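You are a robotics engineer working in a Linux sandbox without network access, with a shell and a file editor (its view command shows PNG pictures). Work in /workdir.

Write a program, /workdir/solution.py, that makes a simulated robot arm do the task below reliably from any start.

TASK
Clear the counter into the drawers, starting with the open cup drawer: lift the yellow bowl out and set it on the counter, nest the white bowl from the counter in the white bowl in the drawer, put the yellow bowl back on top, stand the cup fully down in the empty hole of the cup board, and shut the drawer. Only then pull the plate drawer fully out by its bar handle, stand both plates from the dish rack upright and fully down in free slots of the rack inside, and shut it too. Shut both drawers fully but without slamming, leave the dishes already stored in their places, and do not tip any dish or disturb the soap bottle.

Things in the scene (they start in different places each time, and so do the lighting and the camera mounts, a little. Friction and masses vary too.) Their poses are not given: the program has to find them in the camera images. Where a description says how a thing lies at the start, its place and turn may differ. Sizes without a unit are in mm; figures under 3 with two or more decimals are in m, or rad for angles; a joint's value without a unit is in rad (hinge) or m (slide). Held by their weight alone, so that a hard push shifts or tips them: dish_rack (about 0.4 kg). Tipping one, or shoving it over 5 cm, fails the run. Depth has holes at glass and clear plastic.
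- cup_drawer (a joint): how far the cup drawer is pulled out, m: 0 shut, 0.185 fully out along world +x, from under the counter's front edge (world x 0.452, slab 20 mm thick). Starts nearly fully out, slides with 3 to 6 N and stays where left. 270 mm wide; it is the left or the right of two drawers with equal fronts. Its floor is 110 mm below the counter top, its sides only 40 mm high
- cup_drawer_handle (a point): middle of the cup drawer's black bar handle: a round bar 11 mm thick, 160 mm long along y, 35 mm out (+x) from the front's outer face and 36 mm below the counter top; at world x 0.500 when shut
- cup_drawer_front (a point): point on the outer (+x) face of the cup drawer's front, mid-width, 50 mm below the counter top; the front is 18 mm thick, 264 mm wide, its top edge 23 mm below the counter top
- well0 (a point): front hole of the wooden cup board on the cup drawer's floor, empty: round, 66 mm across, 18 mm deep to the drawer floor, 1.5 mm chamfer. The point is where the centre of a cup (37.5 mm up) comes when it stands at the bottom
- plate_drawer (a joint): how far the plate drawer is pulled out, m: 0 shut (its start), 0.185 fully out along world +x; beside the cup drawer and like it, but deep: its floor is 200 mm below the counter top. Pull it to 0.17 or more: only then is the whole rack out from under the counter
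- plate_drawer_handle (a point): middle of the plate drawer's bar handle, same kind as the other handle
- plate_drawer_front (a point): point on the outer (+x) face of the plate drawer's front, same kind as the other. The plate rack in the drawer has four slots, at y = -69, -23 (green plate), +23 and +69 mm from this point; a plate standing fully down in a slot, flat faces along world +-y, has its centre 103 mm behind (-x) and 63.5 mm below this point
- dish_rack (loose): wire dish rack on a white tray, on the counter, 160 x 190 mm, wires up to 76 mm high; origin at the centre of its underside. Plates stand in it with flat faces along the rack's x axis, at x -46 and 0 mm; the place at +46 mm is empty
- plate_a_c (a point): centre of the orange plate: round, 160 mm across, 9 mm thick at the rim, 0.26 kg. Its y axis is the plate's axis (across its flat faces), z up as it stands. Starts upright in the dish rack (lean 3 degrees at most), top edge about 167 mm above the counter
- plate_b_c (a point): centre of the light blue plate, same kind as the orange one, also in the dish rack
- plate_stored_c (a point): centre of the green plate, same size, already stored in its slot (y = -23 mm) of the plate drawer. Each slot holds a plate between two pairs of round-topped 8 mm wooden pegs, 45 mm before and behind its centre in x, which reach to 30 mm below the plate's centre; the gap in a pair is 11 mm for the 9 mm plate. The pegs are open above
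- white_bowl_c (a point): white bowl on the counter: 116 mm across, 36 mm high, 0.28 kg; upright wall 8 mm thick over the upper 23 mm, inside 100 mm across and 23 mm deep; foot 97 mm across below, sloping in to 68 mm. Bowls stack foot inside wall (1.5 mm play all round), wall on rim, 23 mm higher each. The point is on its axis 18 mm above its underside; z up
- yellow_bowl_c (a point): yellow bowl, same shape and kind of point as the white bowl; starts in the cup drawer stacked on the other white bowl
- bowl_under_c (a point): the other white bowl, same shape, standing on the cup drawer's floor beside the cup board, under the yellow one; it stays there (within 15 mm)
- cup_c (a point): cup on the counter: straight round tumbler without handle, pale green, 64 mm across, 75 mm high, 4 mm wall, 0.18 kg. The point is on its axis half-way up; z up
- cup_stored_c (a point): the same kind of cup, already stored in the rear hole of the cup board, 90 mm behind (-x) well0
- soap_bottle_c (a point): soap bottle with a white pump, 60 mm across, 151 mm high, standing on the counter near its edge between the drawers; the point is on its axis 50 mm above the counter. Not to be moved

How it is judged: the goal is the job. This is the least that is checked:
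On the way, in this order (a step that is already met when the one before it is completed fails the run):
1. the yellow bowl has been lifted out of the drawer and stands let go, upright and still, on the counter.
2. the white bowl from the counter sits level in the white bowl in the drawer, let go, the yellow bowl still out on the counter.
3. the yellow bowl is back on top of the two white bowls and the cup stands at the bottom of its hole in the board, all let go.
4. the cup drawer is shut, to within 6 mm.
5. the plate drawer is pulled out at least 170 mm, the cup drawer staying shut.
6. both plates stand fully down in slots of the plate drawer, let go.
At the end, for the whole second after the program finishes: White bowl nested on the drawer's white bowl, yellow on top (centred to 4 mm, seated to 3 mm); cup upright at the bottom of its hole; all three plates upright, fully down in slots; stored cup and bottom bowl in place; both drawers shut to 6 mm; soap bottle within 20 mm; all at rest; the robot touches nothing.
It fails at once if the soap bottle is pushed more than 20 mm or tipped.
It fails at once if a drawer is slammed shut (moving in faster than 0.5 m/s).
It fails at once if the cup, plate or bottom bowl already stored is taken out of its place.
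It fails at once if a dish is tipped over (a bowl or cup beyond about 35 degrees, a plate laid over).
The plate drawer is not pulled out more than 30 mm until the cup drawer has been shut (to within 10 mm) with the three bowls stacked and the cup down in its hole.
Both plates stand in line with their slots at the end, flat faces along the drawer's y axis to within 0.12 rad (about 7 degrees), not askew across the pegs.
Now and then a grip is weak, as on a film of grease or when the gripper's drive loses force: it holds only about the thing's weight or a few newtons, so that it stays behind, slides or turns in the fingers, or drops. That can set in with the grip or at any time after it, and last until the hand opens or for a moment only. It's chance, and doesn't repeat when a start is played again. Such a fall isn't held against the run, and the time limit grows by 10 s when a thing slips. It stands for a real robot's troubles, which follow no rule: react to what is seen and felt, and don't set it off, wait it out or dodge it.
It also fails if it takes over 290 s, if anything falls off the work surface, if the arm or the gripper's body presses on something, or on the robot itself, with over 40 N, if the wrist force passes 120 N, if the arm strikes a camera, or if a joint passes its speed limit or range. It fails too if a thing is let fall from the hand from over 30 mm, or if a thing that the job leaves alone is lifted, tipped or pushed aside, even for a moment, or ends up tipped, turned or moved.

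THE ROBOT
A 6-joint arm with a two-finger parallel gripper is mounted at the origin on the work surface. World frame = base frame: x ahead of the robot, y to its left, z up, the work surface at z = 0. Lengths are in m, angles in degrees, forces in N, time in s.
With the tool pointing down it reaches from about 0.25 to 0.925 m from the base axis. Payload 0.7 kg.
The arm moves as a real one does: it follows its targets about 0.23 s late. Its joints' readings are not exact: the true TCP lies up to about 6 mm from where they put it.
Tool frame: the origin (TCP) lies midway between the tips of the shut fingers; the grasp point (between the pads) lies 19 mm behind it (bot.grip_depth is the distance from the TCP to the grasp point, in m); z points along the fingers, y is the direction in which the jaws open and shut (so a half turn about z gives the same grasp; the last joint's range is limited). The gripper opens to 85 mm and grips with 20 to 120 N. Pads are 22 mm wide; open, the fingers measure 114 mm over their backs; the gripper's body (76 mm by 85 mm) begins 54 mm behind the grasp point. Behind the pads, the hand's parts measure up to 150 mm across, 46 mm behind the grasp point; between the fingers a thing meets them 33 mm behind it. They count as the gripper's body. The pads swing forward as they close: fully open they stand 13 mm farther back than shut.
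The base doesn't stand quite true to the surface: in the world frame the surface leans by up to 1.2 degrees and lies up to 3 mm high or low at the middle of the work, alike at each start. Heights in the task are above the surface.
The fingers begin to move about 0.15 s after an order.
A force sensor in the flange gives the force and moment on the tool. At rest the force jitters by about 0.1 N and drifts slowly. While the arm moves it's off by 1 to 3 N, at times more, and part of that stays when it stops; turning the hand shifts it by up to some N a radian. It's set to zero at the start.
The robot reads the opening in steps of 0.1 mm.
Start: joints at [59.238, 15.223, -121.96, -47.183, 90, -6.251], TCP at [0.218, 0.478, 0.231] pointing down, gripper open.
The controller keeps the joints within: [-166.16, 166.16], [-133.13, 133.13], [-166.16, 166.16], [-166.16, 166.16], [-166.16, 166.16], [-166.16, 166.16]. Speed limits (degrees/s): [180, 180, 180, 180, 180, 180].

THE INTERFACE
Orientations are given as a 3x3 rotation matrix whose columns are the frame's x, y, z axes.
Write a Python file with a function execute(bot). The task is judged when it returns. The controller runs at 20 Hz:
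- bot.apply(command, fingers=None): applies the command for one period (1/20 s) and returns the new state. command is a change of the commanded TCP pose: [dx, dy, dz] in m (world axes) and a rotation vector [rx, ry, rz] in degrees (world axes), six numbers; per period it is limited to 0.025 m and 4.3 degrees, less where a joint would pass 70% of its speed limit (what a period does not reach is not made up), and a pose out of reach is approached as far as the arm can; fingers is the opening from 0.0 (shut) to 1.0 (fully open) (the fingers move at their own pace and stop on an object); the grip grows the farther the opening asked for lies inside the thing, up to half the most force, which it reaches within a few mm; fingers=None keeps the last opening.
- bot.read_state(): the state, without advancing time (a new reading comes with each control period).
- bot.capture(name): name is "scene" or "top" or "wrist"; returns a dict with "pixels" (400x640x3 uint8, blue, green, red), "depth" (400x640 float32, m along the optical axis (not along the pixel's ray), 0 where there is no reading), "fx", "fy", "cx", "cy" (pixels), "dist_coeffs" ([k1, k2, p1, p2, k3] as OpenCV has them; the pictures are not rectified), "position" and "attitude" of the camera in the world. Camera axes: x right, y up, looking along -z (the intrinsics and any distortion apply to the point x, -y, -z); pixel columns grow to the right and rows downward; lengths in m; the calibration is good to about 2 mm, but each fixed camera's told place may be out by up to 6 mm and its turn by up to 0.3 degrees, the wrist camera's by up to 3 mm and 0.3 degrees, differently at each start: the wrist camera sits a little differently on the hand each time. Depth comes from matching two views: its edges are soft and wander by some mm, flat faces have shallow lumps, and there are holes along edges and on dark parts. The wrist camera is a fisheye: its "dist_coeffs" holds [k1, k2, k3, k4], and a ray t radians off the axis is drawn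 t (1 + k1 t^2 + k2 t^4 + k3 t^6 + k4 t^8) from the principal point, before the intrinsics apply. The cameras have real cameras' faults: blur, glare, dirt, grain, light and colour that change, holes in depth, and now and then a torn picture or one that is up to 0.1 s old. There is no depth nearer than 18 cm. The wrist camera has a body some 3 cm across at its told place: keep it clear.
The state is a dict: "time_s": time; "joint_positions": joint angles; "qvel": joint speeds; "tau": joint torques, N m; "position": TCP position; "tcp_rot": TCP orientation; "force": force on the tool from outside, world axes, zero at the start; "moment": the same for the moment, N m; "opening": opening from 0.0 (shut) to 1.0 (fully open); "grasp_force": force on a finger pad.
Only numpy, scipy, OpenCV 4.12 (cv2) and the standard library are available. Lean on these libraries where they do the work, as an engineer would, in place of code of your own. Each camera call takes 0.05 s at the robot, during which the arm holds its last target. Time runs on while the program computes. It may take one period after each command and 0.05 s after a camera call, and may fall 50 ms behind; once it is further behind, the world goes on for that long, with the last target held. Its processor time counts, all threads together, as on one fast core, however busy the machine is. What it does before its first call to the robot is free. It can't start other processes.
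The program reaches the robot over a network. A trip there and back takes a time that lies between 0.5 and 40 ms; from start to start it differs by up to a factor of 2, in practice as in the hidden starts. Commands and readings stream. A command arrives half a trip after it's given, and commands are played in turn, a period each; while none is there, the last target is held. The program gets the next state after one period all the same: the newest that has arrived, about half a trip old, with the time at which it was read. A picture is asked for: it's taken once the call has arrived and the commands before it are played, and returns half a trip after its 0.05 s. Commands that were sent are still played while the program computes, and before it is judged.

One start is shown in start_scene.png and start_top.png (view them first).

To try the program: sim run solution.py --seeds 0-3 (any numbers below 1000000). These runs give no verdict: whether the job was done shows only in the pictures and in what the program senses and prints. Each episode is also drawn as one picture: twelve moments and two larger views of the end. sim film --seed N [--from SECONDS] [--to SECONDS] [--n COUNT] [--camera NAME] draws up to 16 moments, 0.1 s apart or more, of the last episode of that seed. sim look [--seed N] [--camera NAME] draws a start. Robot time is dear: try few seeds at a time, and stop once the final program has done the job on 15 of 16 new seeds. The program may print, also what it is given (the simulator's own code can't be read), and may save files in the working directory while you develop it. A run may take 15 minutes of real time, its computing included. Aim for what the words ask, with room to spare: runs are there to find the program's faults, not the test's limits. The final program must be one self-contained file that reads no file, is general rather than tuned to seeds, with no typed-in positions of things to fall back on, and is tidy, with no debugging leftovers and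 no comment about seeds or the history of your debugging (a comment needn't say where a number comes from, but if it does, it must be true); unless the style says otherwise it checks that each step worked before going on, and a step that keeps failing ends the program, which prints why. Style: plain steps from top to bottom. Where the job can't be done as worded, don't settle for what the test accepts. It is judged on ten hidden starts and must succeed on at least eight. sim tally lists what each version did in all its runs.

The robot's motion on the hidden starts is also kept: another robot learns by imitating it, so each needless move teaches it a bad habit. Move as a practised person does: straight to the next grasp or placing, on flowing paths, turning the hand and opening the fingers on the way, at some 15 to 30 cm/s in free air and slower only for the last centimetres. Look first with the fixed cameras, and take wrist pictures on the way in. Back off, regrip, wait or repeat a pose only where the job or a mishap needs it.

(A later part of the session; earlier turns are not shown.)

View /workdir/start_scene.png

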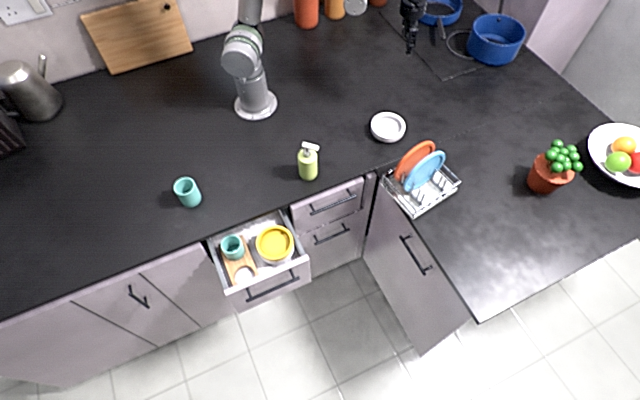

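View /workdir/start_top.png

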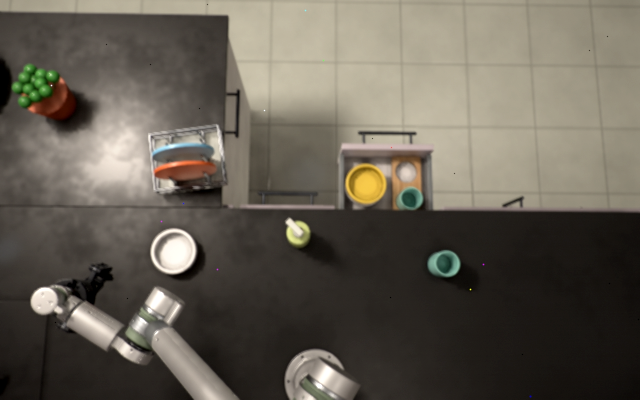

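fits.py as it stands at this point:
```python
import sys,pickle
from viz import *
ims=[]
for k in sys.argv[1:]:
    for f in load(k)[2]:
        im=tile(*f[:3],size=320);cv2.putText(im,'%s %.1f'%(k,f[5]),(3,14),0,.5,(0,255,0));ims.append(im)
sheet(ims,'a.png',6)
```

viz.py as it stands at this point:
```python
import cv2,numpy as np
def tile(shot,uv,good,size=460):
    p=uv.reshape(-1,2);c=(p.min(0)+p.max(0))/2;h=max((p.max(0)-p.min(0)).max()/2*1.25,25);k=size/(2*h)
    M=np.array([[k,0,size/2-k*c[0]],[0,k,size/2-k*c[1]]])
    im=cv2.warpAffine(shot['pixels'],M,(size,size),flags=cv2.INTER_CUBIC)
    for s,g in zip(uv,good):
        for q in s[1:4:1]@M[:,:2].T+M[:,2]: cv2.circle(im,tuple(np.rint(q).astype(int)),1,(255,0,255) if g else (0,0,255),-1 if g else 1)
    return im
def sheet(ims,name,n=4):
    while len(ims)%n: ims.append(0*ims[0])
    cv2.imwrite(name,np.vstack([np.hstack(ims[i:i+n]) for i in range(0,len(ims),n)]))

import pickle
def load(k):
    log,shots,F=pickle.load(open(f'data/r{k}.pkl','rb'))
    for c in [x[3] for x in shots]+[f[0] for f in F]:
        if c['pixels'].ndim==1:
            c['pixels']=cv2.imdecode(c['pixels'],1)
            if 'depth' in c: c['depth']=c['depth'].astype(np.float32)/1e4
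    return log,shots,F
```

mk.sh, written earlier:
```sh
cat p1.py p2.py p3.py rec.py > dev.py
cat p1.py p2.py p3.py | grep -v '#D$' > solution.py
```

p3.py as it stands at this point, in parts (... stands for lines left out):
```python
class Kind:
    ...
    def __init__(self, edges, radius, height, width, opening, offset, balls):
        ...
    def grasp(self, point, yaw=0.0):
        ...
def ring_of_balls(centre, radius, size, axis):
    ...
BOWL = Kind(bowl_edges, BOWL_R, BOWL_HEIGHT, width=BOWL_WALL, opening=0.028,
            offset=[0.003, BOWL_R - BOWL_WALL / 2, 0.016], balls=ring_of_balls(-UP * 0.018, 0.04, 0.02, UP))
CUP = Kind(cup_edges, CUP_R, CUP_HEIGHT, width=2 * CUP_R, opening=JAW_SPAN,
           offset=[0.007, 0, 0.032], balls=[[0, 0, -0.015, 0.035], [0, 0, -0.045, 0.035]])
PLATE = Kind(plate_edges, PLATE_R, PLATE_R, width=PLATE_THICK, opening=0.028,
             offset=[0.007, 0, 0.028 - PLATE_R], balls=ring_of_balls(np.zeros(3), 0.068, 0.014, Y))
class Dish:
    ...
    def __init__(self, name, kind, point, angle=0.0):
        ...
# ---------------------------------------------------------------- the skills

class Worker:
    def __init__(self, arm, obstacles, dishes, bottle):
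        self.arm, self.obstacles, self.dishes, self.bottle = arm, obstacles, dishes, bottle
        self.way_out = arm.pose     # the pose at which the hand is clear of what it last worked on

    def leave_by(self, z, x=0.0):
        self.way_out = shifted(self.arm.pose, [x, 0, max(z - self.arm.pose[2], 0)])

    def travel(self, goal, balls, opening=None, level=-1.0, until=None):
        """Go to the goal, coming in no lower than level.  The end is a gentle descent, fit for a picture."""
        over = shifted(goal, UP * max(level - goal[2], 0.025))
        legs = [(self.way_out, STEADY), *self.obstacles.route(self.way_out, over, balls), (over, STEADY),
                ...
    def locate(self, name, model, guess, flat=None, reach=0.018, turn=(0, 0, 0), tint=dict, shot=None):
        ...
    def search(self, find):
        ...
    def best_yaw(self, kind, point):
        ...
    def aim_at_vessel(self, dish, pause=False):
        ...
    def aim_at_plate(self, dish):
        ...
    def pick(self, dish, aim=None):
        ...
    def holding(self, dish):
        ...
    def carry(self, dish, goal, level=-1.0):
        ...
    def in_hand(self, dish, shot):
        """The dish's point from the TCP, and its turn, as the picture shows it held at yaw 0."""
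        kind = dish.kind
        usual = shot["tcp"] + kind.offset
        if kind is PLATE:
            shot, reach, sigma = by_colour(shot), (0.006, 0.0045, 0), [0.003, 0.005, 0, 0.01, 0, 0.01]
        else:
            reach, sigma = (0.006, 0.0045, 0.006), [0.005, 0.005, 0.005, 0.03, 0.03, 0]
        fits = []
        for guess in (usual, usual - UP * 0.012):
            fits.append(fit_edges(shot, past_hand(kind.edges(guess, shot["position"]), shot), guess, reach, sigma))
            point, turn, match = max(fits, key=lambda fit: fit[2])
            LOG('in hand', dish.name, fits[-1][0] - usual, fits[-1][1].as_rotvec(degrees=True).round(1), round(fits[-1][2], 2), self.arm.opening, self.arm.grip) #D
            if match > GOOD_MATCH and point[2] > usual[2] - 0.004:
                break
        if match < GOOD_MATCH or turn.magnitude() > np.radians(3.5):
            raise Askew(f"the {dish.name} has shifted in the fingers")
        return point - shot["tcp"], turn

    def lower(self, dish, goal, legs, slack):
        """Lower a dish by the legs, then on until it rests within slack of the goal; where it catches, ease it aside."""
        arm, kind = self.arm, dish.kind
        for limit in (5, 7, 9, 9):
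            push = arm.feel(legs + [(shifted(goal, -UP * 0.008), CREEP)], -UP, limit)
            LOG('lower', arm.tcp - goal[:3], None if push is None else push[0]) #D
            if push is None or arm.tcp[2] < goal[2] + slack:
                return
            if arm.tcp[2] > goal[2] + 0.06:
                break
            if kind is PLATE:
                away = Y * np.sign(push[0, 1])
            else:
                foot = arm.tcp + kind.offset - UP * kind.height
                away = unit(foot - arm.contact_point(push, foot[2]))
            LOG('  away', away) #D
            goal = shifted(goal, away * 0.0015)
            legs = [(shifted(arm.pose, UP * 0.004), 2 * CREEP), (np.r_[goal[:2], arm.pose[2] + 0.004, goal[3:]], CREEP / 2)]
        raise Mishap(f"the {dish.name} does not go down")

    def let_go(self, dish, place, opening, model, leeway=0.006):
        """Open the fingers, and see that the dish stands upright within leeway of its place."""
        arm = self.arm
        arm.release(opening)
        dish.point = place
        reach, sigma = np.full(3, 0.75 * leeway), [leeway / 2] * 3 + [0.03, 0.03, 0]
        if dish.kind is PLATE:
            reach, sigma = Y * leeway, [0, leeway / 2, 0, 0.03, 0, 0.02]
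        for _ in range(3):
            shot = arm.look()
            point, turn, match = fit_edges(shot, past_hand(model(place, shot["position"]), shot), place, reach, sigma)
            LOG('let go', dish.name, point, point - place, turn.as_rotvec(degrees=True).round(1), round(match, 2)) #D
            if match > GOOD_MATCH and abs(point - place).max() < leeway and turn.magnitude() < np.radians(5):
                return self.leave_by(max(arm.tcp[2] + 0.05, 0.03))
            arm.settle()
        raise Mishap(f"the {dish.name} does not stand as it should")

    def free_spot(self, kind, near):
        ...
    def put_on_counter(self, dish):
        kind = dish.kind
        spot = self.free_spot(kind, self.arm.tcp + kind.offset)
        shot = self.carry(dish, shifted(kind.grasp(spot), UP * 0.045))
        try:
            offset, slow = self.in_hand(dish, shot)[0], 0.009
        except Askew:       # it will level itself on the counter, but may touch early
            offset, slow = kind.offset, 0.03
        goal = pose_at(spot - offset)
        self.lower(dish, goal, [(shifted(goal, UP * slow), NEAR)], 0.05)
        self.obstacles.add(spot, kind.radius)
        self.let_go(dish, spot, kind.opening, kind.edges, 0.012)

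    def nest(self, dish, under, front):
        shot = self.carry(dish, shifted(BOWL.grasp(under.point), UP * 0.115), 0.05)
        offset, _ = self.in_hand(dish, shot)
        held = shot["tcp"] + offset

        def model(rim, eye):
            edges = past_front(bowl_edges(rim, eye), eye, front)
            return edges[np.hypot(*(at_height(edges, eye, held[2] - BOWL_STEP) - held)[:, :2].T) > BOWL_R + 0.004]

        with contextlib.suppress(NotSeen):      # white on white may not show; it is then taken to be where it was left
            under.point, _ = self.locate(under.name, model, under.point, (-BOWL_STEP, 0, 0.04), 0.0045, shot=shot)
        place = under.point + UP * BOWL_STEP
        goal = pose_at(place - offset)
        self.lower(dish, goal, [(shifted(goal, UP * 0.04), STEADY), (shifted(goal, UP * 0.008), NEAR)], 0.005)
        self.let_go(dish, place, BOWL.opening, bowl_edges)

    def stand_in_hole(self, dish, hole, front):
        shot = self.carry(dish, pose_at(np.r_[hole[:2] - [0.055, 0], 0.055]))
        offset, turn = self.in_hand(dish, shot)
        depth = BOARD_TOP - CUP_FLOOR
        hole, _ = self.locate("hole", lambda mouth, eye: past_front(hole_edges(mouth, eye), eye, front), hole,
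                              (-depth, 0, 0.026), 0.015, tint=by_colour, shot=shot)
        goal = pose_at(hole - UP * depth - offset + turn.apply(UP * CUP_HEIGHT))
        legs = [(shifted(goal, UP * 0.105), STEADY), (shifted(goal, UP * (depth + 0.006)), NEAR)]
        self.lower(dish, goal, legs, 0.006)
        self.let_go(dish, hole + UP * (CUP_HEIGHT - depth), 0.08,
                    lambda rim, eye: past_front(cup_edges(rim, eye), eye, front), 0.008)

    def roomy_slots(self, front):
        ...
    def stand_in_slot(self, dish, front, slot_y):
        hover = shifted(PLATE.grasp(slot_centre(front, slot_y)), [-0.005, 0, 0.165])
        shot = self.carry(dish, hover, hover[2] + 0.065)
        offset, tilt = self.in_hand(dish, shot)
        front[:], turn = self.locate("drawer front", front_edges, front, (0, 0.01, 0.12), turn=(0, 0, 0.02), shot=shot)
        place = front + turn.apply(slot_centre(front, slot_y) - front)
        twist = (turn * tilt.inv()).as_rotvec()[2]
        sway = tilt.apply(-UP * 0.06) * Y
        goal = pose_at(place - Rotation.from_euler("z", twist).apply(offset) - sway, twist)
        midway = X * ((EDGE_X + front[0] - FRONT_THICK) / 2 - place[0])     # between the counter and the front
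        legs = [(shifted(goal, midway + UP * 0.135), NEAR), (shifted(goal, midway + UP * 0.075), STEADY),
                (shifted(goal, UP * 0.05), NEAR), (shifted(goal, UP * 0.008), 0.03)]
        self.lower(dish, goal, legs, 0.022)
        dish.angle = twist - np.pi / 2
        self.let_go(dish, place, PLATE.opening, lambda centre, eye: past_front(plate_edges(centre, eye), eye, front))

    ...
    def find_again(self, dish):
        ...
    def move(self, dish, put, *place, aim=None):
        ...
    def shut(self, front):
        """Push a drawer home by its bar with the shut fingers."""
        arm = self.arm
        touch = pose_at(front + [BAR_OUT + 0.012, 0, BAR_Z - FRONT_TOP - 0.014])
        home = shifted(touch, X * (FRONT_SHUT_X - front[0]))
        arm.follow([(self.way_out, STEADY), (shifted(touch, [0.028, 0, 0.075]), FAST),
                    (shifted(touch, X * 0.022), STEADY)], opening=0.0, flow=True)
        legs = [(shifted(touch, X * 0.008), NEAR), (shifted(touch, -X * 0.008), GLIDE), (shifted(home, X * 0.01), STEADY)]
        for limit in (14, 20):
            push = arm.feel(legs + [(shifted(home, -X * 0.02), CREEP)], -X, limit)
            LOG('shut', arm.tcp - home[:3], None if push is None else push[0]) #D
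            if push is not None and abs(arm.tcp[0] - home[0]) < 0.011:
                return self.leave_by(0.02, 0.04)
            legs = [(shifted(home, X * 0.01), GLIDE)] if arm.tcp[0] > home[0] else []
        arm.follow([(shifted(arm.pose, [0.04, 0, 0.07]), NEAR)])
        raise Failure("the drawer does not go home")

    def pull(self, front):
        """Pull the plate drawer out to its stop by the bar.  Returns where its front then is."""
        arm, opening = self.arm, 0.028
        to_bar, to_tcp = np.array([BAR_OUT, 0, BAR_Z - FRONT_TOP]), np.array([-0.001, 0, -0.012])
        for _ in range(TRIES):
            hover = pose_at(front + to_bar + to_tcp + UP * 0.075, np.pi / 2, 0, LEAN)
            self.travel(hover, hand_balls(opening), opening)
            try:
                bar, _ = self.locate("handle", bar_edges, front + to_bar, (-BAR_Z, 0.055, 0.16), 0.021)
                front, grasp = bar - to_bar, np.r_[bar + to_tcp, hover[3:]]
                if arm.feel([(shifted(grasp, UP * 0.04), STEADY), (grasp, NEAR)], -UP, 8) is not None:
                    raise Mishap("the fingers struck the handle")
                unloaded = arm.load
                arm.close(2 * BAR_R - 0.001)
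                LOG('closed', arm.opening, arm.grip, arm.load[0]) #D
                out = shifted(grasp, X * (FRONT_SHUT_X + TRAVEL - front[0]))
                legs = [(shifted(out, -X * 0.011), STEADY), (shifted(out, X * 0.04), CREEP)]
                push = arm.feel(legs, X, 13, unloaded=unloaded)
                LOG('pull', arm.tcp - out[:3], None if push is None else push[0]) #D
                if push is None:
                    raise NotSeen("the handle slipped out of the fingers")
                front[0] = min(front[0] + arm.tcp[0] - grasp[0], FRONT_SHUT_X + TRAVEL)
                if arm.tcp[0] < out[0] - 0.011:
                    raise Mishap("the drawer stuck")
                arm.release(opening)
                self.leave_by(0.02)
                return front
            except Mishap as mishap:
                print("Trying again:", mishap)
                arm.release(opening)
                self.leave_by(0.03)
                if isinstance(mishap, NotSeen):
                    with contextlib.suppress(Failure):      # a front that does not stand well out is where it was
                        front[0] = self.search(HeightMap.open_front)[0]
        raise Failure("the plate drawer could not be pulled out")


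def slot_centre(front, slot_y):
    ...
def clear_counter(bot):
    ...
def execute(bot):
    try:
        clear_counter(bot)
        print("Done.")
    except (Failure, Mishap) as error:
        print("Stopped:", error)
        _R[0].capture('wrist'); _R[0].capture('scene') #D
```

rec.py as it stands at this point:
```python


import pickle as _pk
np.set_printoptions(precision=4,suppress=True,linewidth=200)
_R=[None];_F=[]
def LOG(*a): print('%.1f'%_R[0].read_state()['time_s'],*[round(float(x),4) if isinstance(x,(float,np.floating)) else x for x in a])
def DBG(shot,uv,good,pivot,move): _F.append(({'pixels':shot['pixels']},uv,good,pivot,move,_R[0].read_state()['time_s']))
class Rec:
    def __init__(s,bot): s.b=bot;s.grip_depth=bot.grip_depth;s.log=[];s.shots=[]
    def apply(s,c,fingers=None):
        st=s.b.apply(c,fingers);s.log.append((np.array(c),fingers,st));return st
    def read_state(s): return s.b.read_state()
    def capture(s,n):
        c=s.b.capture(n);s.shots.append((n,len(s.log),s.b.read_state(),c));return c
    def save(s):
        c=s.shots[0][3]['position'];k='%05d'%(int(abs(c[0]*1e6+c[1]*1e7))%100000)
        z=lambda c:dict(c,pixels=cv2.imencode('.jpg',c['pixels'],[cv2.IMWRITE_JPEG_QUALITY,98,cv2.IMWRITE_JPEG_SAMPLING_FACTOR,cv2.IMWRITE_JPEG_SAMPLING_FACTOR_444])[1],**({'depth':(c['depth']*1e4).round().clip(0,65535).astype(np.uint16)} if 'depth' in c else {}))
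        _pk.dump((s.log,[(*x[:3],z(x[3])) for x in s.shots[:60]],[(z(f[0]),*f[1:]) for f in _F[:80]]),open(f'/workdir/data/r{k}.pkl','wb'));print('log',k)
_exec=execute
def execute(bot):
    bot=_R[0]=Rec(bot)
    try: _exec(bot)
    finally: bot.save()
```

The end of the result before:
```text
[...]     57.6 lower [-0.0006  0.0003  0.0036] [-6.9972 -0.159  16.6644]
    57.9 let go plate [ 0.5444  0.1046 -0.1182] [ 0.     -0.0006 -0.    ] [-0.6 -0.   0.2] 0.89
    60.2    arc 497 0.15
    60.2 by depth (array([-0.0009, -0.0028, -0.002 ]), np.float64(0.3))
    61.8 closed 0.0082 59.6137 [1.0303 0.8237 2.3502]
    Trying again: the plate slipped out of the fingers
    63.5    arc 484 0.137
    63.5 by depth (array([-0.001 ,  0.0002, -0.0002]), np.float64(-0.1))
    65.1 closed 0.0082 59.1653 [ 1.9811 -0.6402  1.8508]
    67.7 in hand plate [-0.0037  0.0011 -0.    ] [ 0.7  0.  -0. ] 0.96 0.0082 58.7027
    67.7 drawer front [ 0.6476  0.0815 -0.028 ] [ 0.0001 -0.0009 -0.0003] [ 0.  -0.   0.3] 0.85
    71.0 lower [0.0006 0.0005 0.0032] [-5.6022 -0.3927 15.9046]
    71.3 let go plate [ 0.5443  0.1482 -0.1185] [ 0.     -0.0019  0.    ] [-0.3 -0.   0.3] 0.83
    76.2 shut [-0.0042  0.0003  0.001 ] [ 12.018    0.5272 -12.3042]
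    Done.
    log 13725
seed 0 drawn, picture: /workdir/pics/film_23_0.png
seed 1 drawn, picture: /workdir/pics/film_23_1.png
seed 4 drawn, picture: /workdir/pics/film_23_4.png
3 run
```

```bash
cd /workdir; python3 fits.py 47852; cat > prof.py <<'E'
import sys
from viz import *
ims=[]
for k in sys.argv[1:]:
    log=load(k)[0];T=np.array([s['time_s'] for c,f,s in log]);P=np.array([s['position'] for c,f,s in log]);F=np.array([np.linalg.norm(s['force']) for c,f,s in log])
    O=np.array([s['opening'] for c,f,s in log]);Q=np.array([s['joint_positions'] for c,f,s in log])
    V=np.r_[0,np.linalg.norm(np.diff(P,axis=0),axis=1)/np.diff(T).clip(.02)]
    print(k,'T %.0f'%T[-1],'path %.2f'%np.linalg.norm(np.diff(P,axis=0),axis=1).sum(),'still %.1f'%(np.diff(T)[V[1:]<.008].sum()),'qmax',abs(Q).max(0).round(),[(round(T[i],1),round(F[i])) for i in range(1,len(F)-1) if F[i]>25 and F[i]==F[max(0,i-20):i+20].max()])
    im=np.full((400,1900,3),255,np.uint8);x=T/T[-1]*1890
    for t in range(0,int(T[-1]),5): cv2.putText(im,str(t),(int(t/T[-1]*1890),395),0,.4,(0,0,0))
    for y,c in ((380-V*1000,(255,0,0)),(380-F*3,(0,0,255)),(120-P[:,2]*350,(0,150,0)),(380-O*80,(160,160,160))): cv2.polylines(im,[np.c_[x,y].astype(np.int32)],False,c)
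    ims.append(im)
cv2.imwrite('b.png',np.vstack(ims))
E
python3 prof.py 47852 34327 13725; sim tally | tail -2
```

View /workdir/a.png

View /workdir/b.png

```text
47852 T 76 path 8.70 still 10.5 qmax [ 59.  63. 136.  64. 105.  88.] [(np.float64(32.3), 35), (np.float64(43.0), 78), (np.float64(46.4), 39), (np.float64(48.6), 36), (np.float64(75.0), 89)]
34327 T 75 path 8.75 still 10.1 qmax [ 59.  64. 139.  74. 103. 114.] [(np.float64(28.3), 42), (np.float64(39.6), 59), (np.float64(45.3), 35), (np.float64(74.5), 65)]
13725 T 77 path 8.45 still 11.0 qmax [ 59.  63. 137.  68. 105.  89.] [(np.float64(42.0), 74), (np.float64(47.5), 29), (np.float64(57.6), 29), (np.float64(71.0), 25), (np.float64(76.6), 84)]
version 6, dev.py: 3 runs, on seeds 0-1,4; peak wrist force 72 N, highest fall 0 mm, largest shift of a thing to be left alone 9 mm
The program as it stands hasn't run.
```

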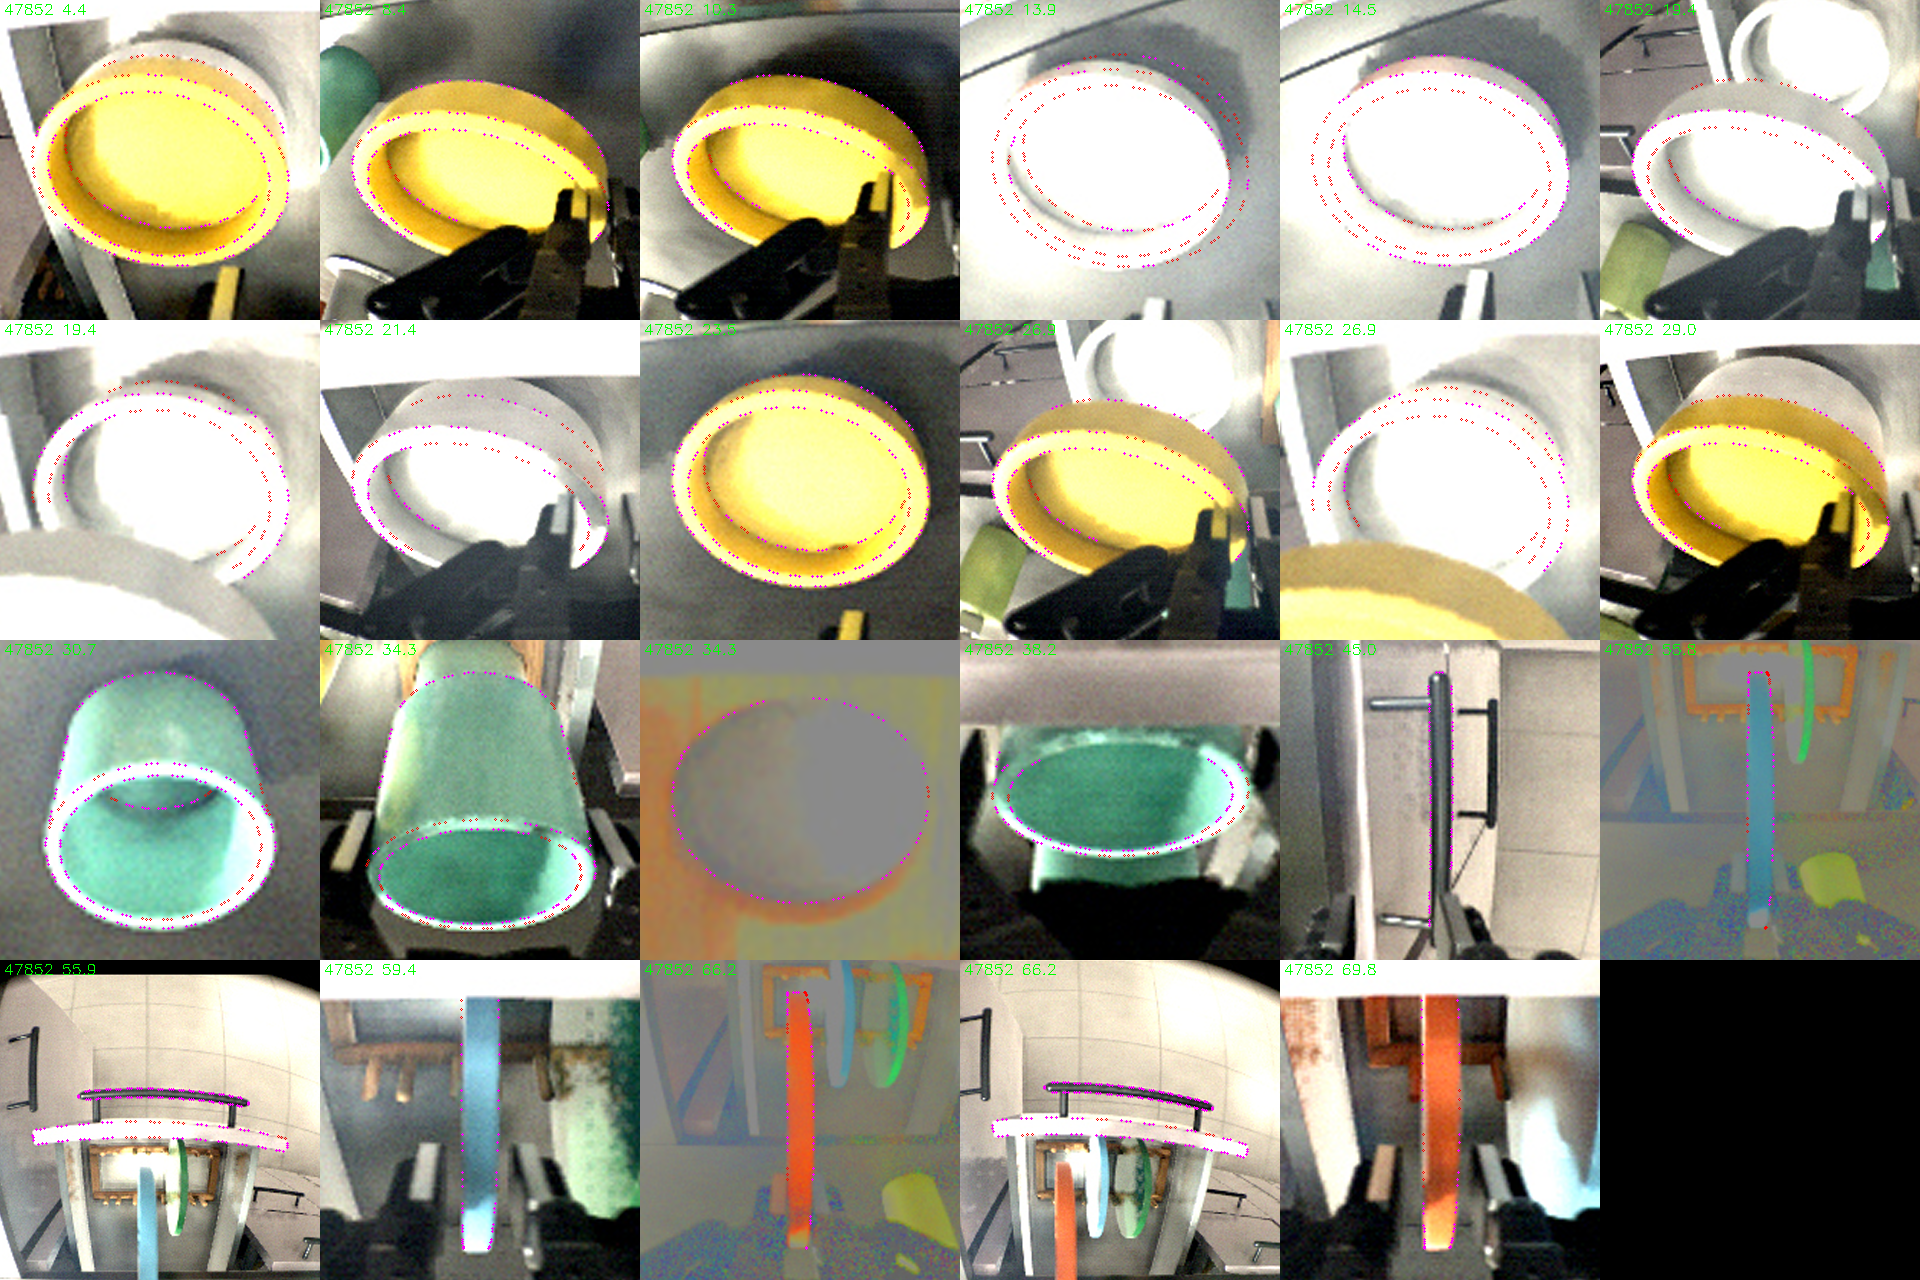

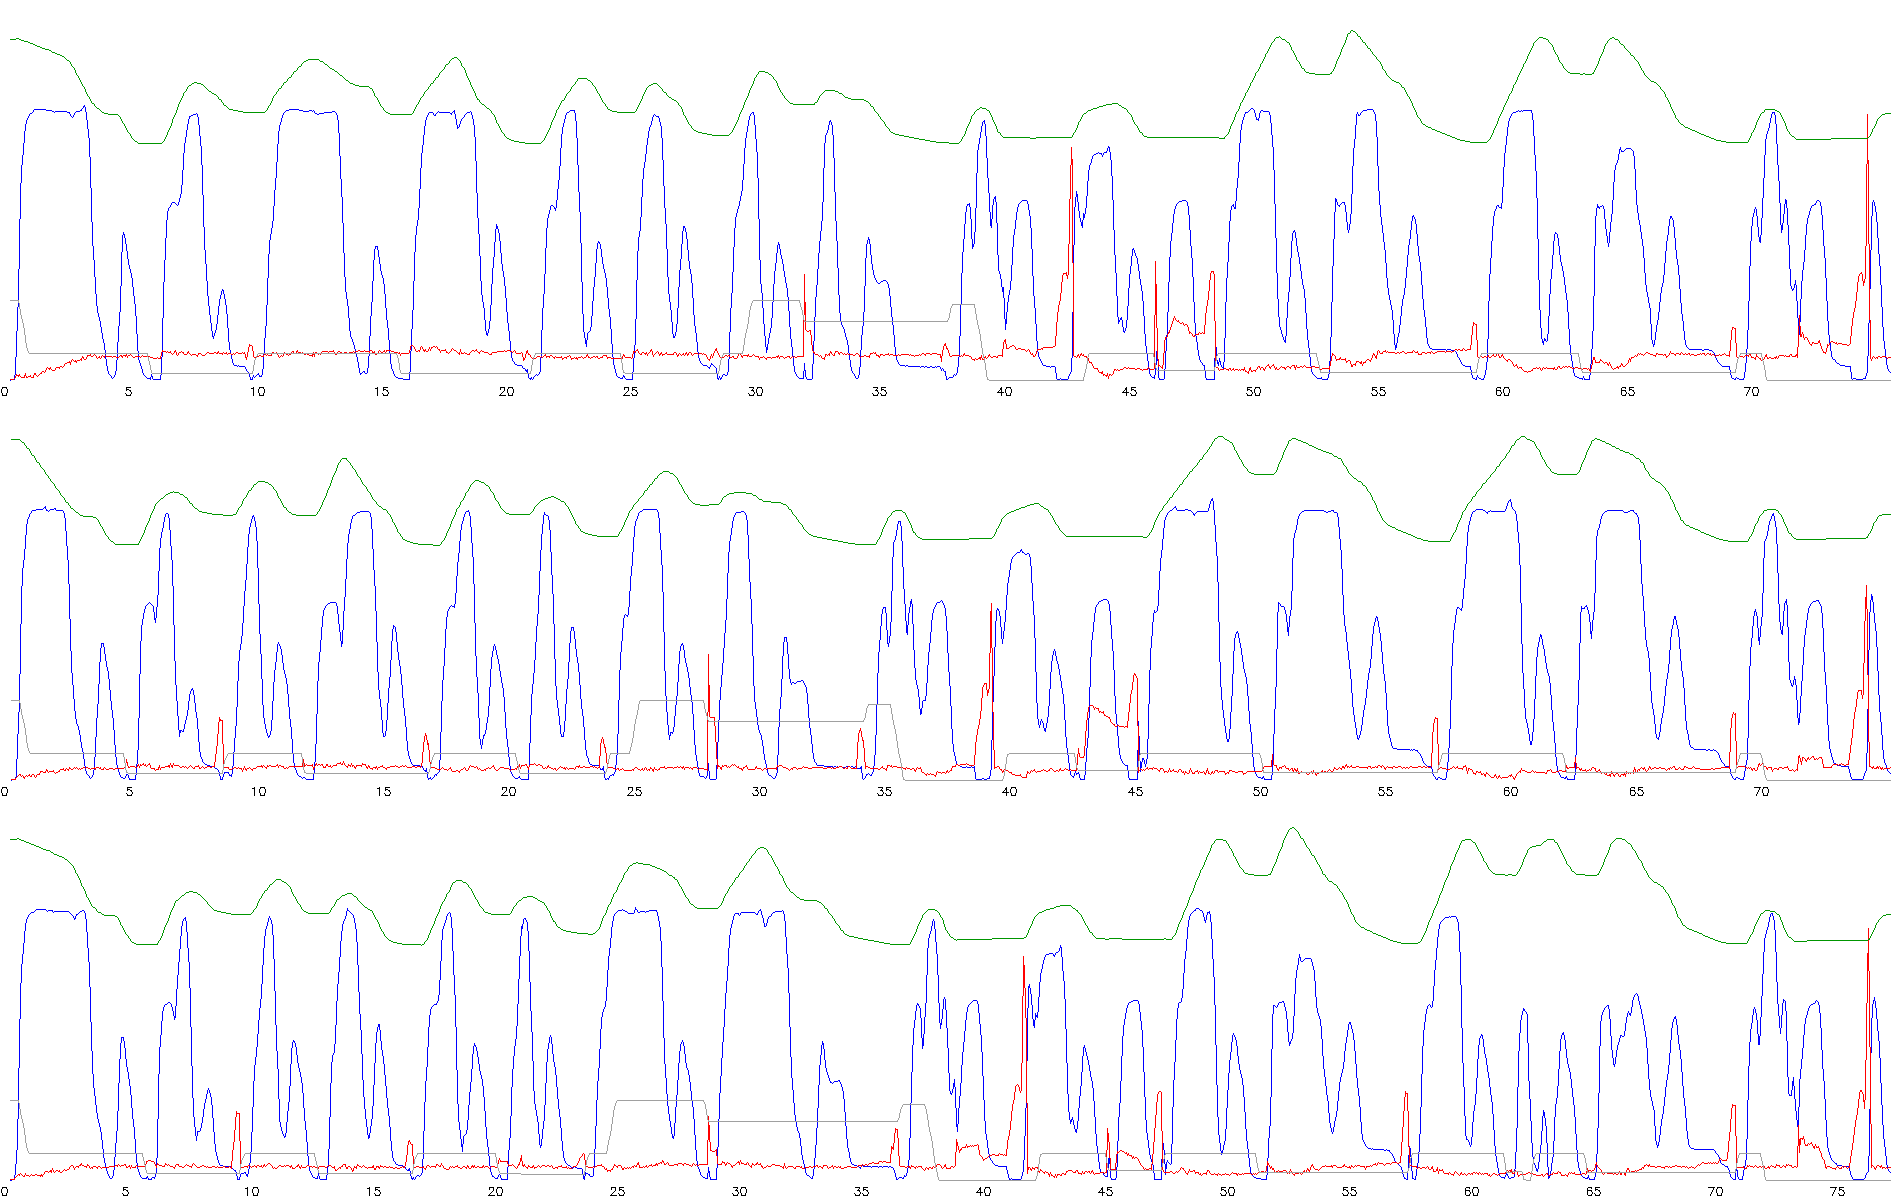

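```bash
cd /workdir; python3 - <<'E'
s=open('p3.py').read()
def rep(a,b):
    global s
    assert a in s,a
    s=s.replace(a,b)
rep('''    def leave_by(self, z, x=0.0):
        self.way_out = shifted(self.arm.pose, [x, 0, max(z - self.arm.pose[2], 0)])''','''    def leave_by(self, z):
        pose = self.arm.aims[-1]
        self.way_out = shifted(pose, UP * max(z - pose[2], 0))''')
rep('''            if push is not None and abs(arm.tcp[0] - home[0]) < 0.011:
                return self.leave_by(0.02, 0.04)
            legs = [(shifted(home, X * 0.01), GLIDE)] if arm.tcp[0] > home[0] else []
        arm.follow([(shifted(arm.pose, [0.04, 0, 0.07]), NEAR)])
        raise Failure("the drawer does not go home")''','''            is_home = push is not None and abs(arm.tcp[0] - home[0]) < 0.011
            if is_home:
                break
            legs = [(shifted(home, X * 0.01), GLIDE)] if arm.tcp[0] > home[0] else []
        arm.follow([(shifted(arm.pose, X * 0.025), NEAR)], flow=True)
        self.leave_by(0.02)
        if not is_home:
            raise Failure("the drawer does not go home")''')
rep("for limit in (14, 20):","for limit in (12, 20):")
rep("legs = [(shifted(out, -X * 0.011), STEADY)","legs = [(shifted(out, -X * 0.016), STEADY)")
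rep("if arm.tcp[0] < out[0] - 0.011:","if arm.tcp[0] < out[0] - 0.015:")
rep("front[0] = min(front[0] + arm.tcp[0] - grasp[0], FRONT_SHUT_X + TRAVEL)","front[0] = min(front[0] + arm.tcp[0] - grasp[0] + 0.003, FRONT_SHUT_X + TRAVEL)".replace(" + 0.003",""))
rep("shot, reach, sigma = by_colour(shot), (0.006, 0.0045, 0), [0.003, 0.005, 0, 0.01, 0, 0.01]","shot, reach, sigma = by_colour(shot), (0, 0.0045, 0), [0, 0.005, 0, 0.01, 0, 0.01]     # seen edge-on")
rep("        goal = pose_at(place - offset)\n        self.lower(dish, goal, [(shifted(goal, UP * 0.04), STEADY)","        goal = pose_at(place - offset - X * 0.001)      # the arm gives outward when it presses down\n        self.lower(dish, goal, [(shifted(goal, UP * 0.04), STEADY)")
a=s.index("    def lower(");b=s.index("    def let_go")
s=s[:a]+'''    def lower(self, dish, goal, way, slack):
        """Lower a dish until it rests within slack of the goal; where it catches, ease it aside.

        way is a list of (offset from the goal, speed); the rest is done creeping.
        """
        arm, kind = self.arm, dish.kind
        legs = []
        for limit in (4.5, 7, 9, 9):
            legs += [(shifted(goal, offset), speed) for offset, speed in way]
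            push = arm.feel(legs + [(shifted(goal, -UP * 0.008), CREEP)], -UP, limit)
            LOG('lower', arm.tcp - goal[:3], None if push is None else push[0]) #D
            short = arm.tcp[2] - goal[2]
            if push is None or short < slack:
                return
            if kind is not PLATE:
                foot = arm.tcp + kind.offset - UP * kind.height
                aside = 0.0015 * unit(foot - arm.contact_point(push, foot[2]))
            elif short < 0.06:      # on the pegs
                aside = 0.0015 * Y * np.sign(push[0, 1])
            else:                   # on the counter's edge or the drawer's front
                aside = 0.005 * X * np.sign(push[0, 0])
            LOG('  aside', aside) #D
            goal, lifted = shifted(goal, aside), shifted(arm.pose, UP * 0.004)
            way = [(offset, min(speed, GLIDE)) for offset, speed in way if offset[2] < short]
            legs = [(lifted, 2 * CREEP), (shifted(lifted, aside), CREEP / 2)]
        raise Mishap(f"the {dish.name} does not go down")

'''+s[b:]
rep("[(shifted(goal, UP * slow), NEAR)], 0.05)","[(UP * slow, NEAR)], 0.05)")
rep("[(shifted(goal, UP * 0.04), STEADY), (shifted(goal, UP * 0.008), NEAR)], 0.005)","[(UP * 0.04, STEADY), (UP * 0.008, NEAR)], 0.005)")
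rep('''        legs = [(shifted(goal, UP * 0.105), STEADY), (shifted(goal, UP * (depth + 0.006)), NEAR)]
        self.lower(dish, goal, legs, 0.006)''','''        self.lower(dish, goal, [(UP * 0.105, STEADY), (UP * (depth + 0.006), NEAR)], 0.006)''')
rep('''        legs = [(shifted(goal, midway + UP * 0.135), NEAR), (shifted(goal, midway + UP * 0.075), STEADY),
                (shifted(goal, UP * 0.05), NEAR), (shifted(goal, UP * 0.008), 0.03)]
        self.lower(dish, goal, legs, 0.022)''','''        way = [(midway + UP * 0.135, NEAR), (midway + UP * 0.075, STEADY), (UP * 0.05, NEAR), (UP * 0.008, 0.03)]
        self.lower(dish, goal, way, 0.022)''')
rep('''        print("Done.")
''','''        print("Done.")
        _R[0].b.read_state(); _R[0].capture('top'); _R[0].capture('scene') #D
''')
open('p3.py','w').write(s)
s=open('rec.py').read().replace("s.shots[:60]","s.shots[:58]+s.shots[58:][-2:]");open('rec.py','w').write(s)
E
cat > diff.py <<'E'
import sys
from viz import *
ims=[]
for k in sys.argv[1:]:
    S=[x[3]['pixels'] for x in load(k)[1] if x[0]=='top'];g=[cv2.cvtColor(x,6)[115:275,100:380] for x in (S[0],S[-1])]
    g=[cv2.equalizeHist(cv2.GaussianBlur(x,(0,0),.6)) for x in g]
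    ims.append(cv2.resize(np.dstack([g[0],g[0],g[1]]),None,fx=3.4,fy=3.4,interpolation=cv2.INTER_CUBIC))
sheet(ims,'b.png',2)
E
sh mk.sh; sim run dev.py --seeds 1 > o.txt; grep -vE "in hand|let go|yaw|arc" o.txt; sim tally | tail -2;  echo "# " >> dev.py; sim run dev.py --seeds 0 > o2.txt; grep -E "seed|peaks|Try|Stop|Done|log|aside|shut|pull" o2.txt; sim tally | tail -2; python3 diff.py 34327 47852
```

View /workdir/b.png

```text
seed 1: ran (77.7 s, 0.52 s of it while the program computed)
  peaks (forces smoothed over 0.04 s; joint_speed as a share of its limit): {'wrist_N': 36.54, 'joint_speed': 0.52}
  printed:
    3.5 yellow bowl [ 0.531   0.1416 -0.0505] [-0.001  -0.0024  0.0005] [-0.4 -0.3 -0. ] 0.76
    5.2 closed 0.0073 57.1643 [-3.8692  0.3459  2.3529]
    8.7 lower [ 0.0011  0.0005 -0.0008] [-1.8844 -2.0462 12.4015]
    10.6 white bowl [0.2914 0.3616 0.0358] [ 0.0034 -0.005  -0.0006] [-0.3 -0.4 -0. ] 0.86
    12.3 closed 0.0069 54.3592 [-4.1628 -0.7479  2.547 ]
    15.2 bottom bowl [ 0.5319  0.1427 -0.0736] [ 0.0009  0.0011 -0.0001] [0. 0. 0.] 0.76
    17.0 lower [ 0.0012  0.0001 -0.001 ] [-1.963  -1.0395  9.8791]
    19.1 yellow bowl [0.3714 0.2312 0.0366] [0.0014 0.0012 0.0001] [-0.1 -0.4  0. ] 0.86
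    20.8 closed 0.0073 57.4828 [-3.5682 -1.3735  2.6455]
    22.2 white bowl [ 0.5328  0.143  -0.0504] [0.001  0.0003 0.0002] [ 0. -0.  0.] 0.51
    24.0 lower [-0.0001  0.     -0.0006] [-2.3552 -1.2814 11.9281]
    26.6 cup [ 0.3823 -0.2307  0.0768] [ 0.0013 -0.0003  0.0014] [0.  0.1 0. ] 0.94
    28.3 closed 0.0618 66.3797 [-5.1095  1.9752 20.0275]
    30.7 hole [ 0.5774  0.0162 -0.0904] [ 0.0074 -0.0054  0.0012] [-0.  0. -0.] 1.0
    34.2 lower [ 0.0011  0.0002 -0.0003] [-2.7895  0.7716 12.8757]
    39.0 shut [-0.0028  0.0003  0.0008] [ 11.2192   0.6598 -11.6956]
    41.6 handle [ 0.4954 -0.1999 -0.0337] [-0.0046 -0.0075  0.0018] [ 0. -0.  0.] 0.6
    43.1 closed 0.0103 15.5561 [1.0838 7.0208 2.7145]
    45.6 pull [-0.0052  0.0005 -0.0001] [-15.2056   2.4539  13.9586]
    45.9 slots 0.07 0.07
    49.2 by depth (array([ 0.0059, -0.0048, -0.0025]), np.float64(0.6))
    50.9 closed 0.0081 60.0699 [0.9551 2.2905 3.1922]
    54.4 drawer front [ 0.6478 -0.1963 -0.023 ] [ 0.0031  0.0036 -0.0022] [ 0.  -0.   0.3] 0.86
    57.8 lower [0.0006 0.0001 0.0019] [-4.6009  0.7629 14.231 ]
    61.5 by depth (array([ 0.0006, -0.0087, -0.0024]), np.float64(-0.1))
    63.1 closed 0.0081 59.6792 [0.6735 1.9728 1.9029]
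    66.6 drawer front [ 0.6479 -0.1968 -0.0228] [ 0.0001 -0.0005  0.0002] [ 0.  -0.   0.2] 0.83
    69.9 lower [ 0.0005 -0.      0.0016] [-5.0442  0.7498 14.3479]
    74.8 shut [-0.0025  0.0004  0.0008] [ 11.9103   0.6844 -11.8469]
    Done.
    log 34327
seed 1 drawn, picture: /workdir/pics/film_24_1.png
1 run
version 7, dev.py: 1 runs, on seeds 1; peak wrist force 36 N, highest fall 0 mm, largest shift of a thing to be left alone 10 mm
The program as it stands hasn't run.
seed 0: ran (78.21 s, 0.61 s of it while the program computed)
  peaks (forces smoothed over 0.04 s; joint_speed as a share of its limit): {'wrist_N': 33.01, 'joint_speed': 0.29}
    42.5 shut [-0.0014  0.0003  0.0008] [ 11.8523   0.4452 -11.8765]
    49.1 pull [-0.0059  0.0009  0.0001] [-14.9985  -0.1848  14.3463]
    75.2 shut [-0.0026  0.0003  0.001 ] [ 11.7037   0.6379 -13.3874]
    Done.
    log 47852
seed 0 drawn, picture: /workdir/pics/film_25_0.png
version 8, dev.py: 1 runs, on seeds 0; peak wrist force 33 N, highest fall 0 mm, largest shift of a thing to be left alone 6 mm
The program as it stands hasn't run.
```

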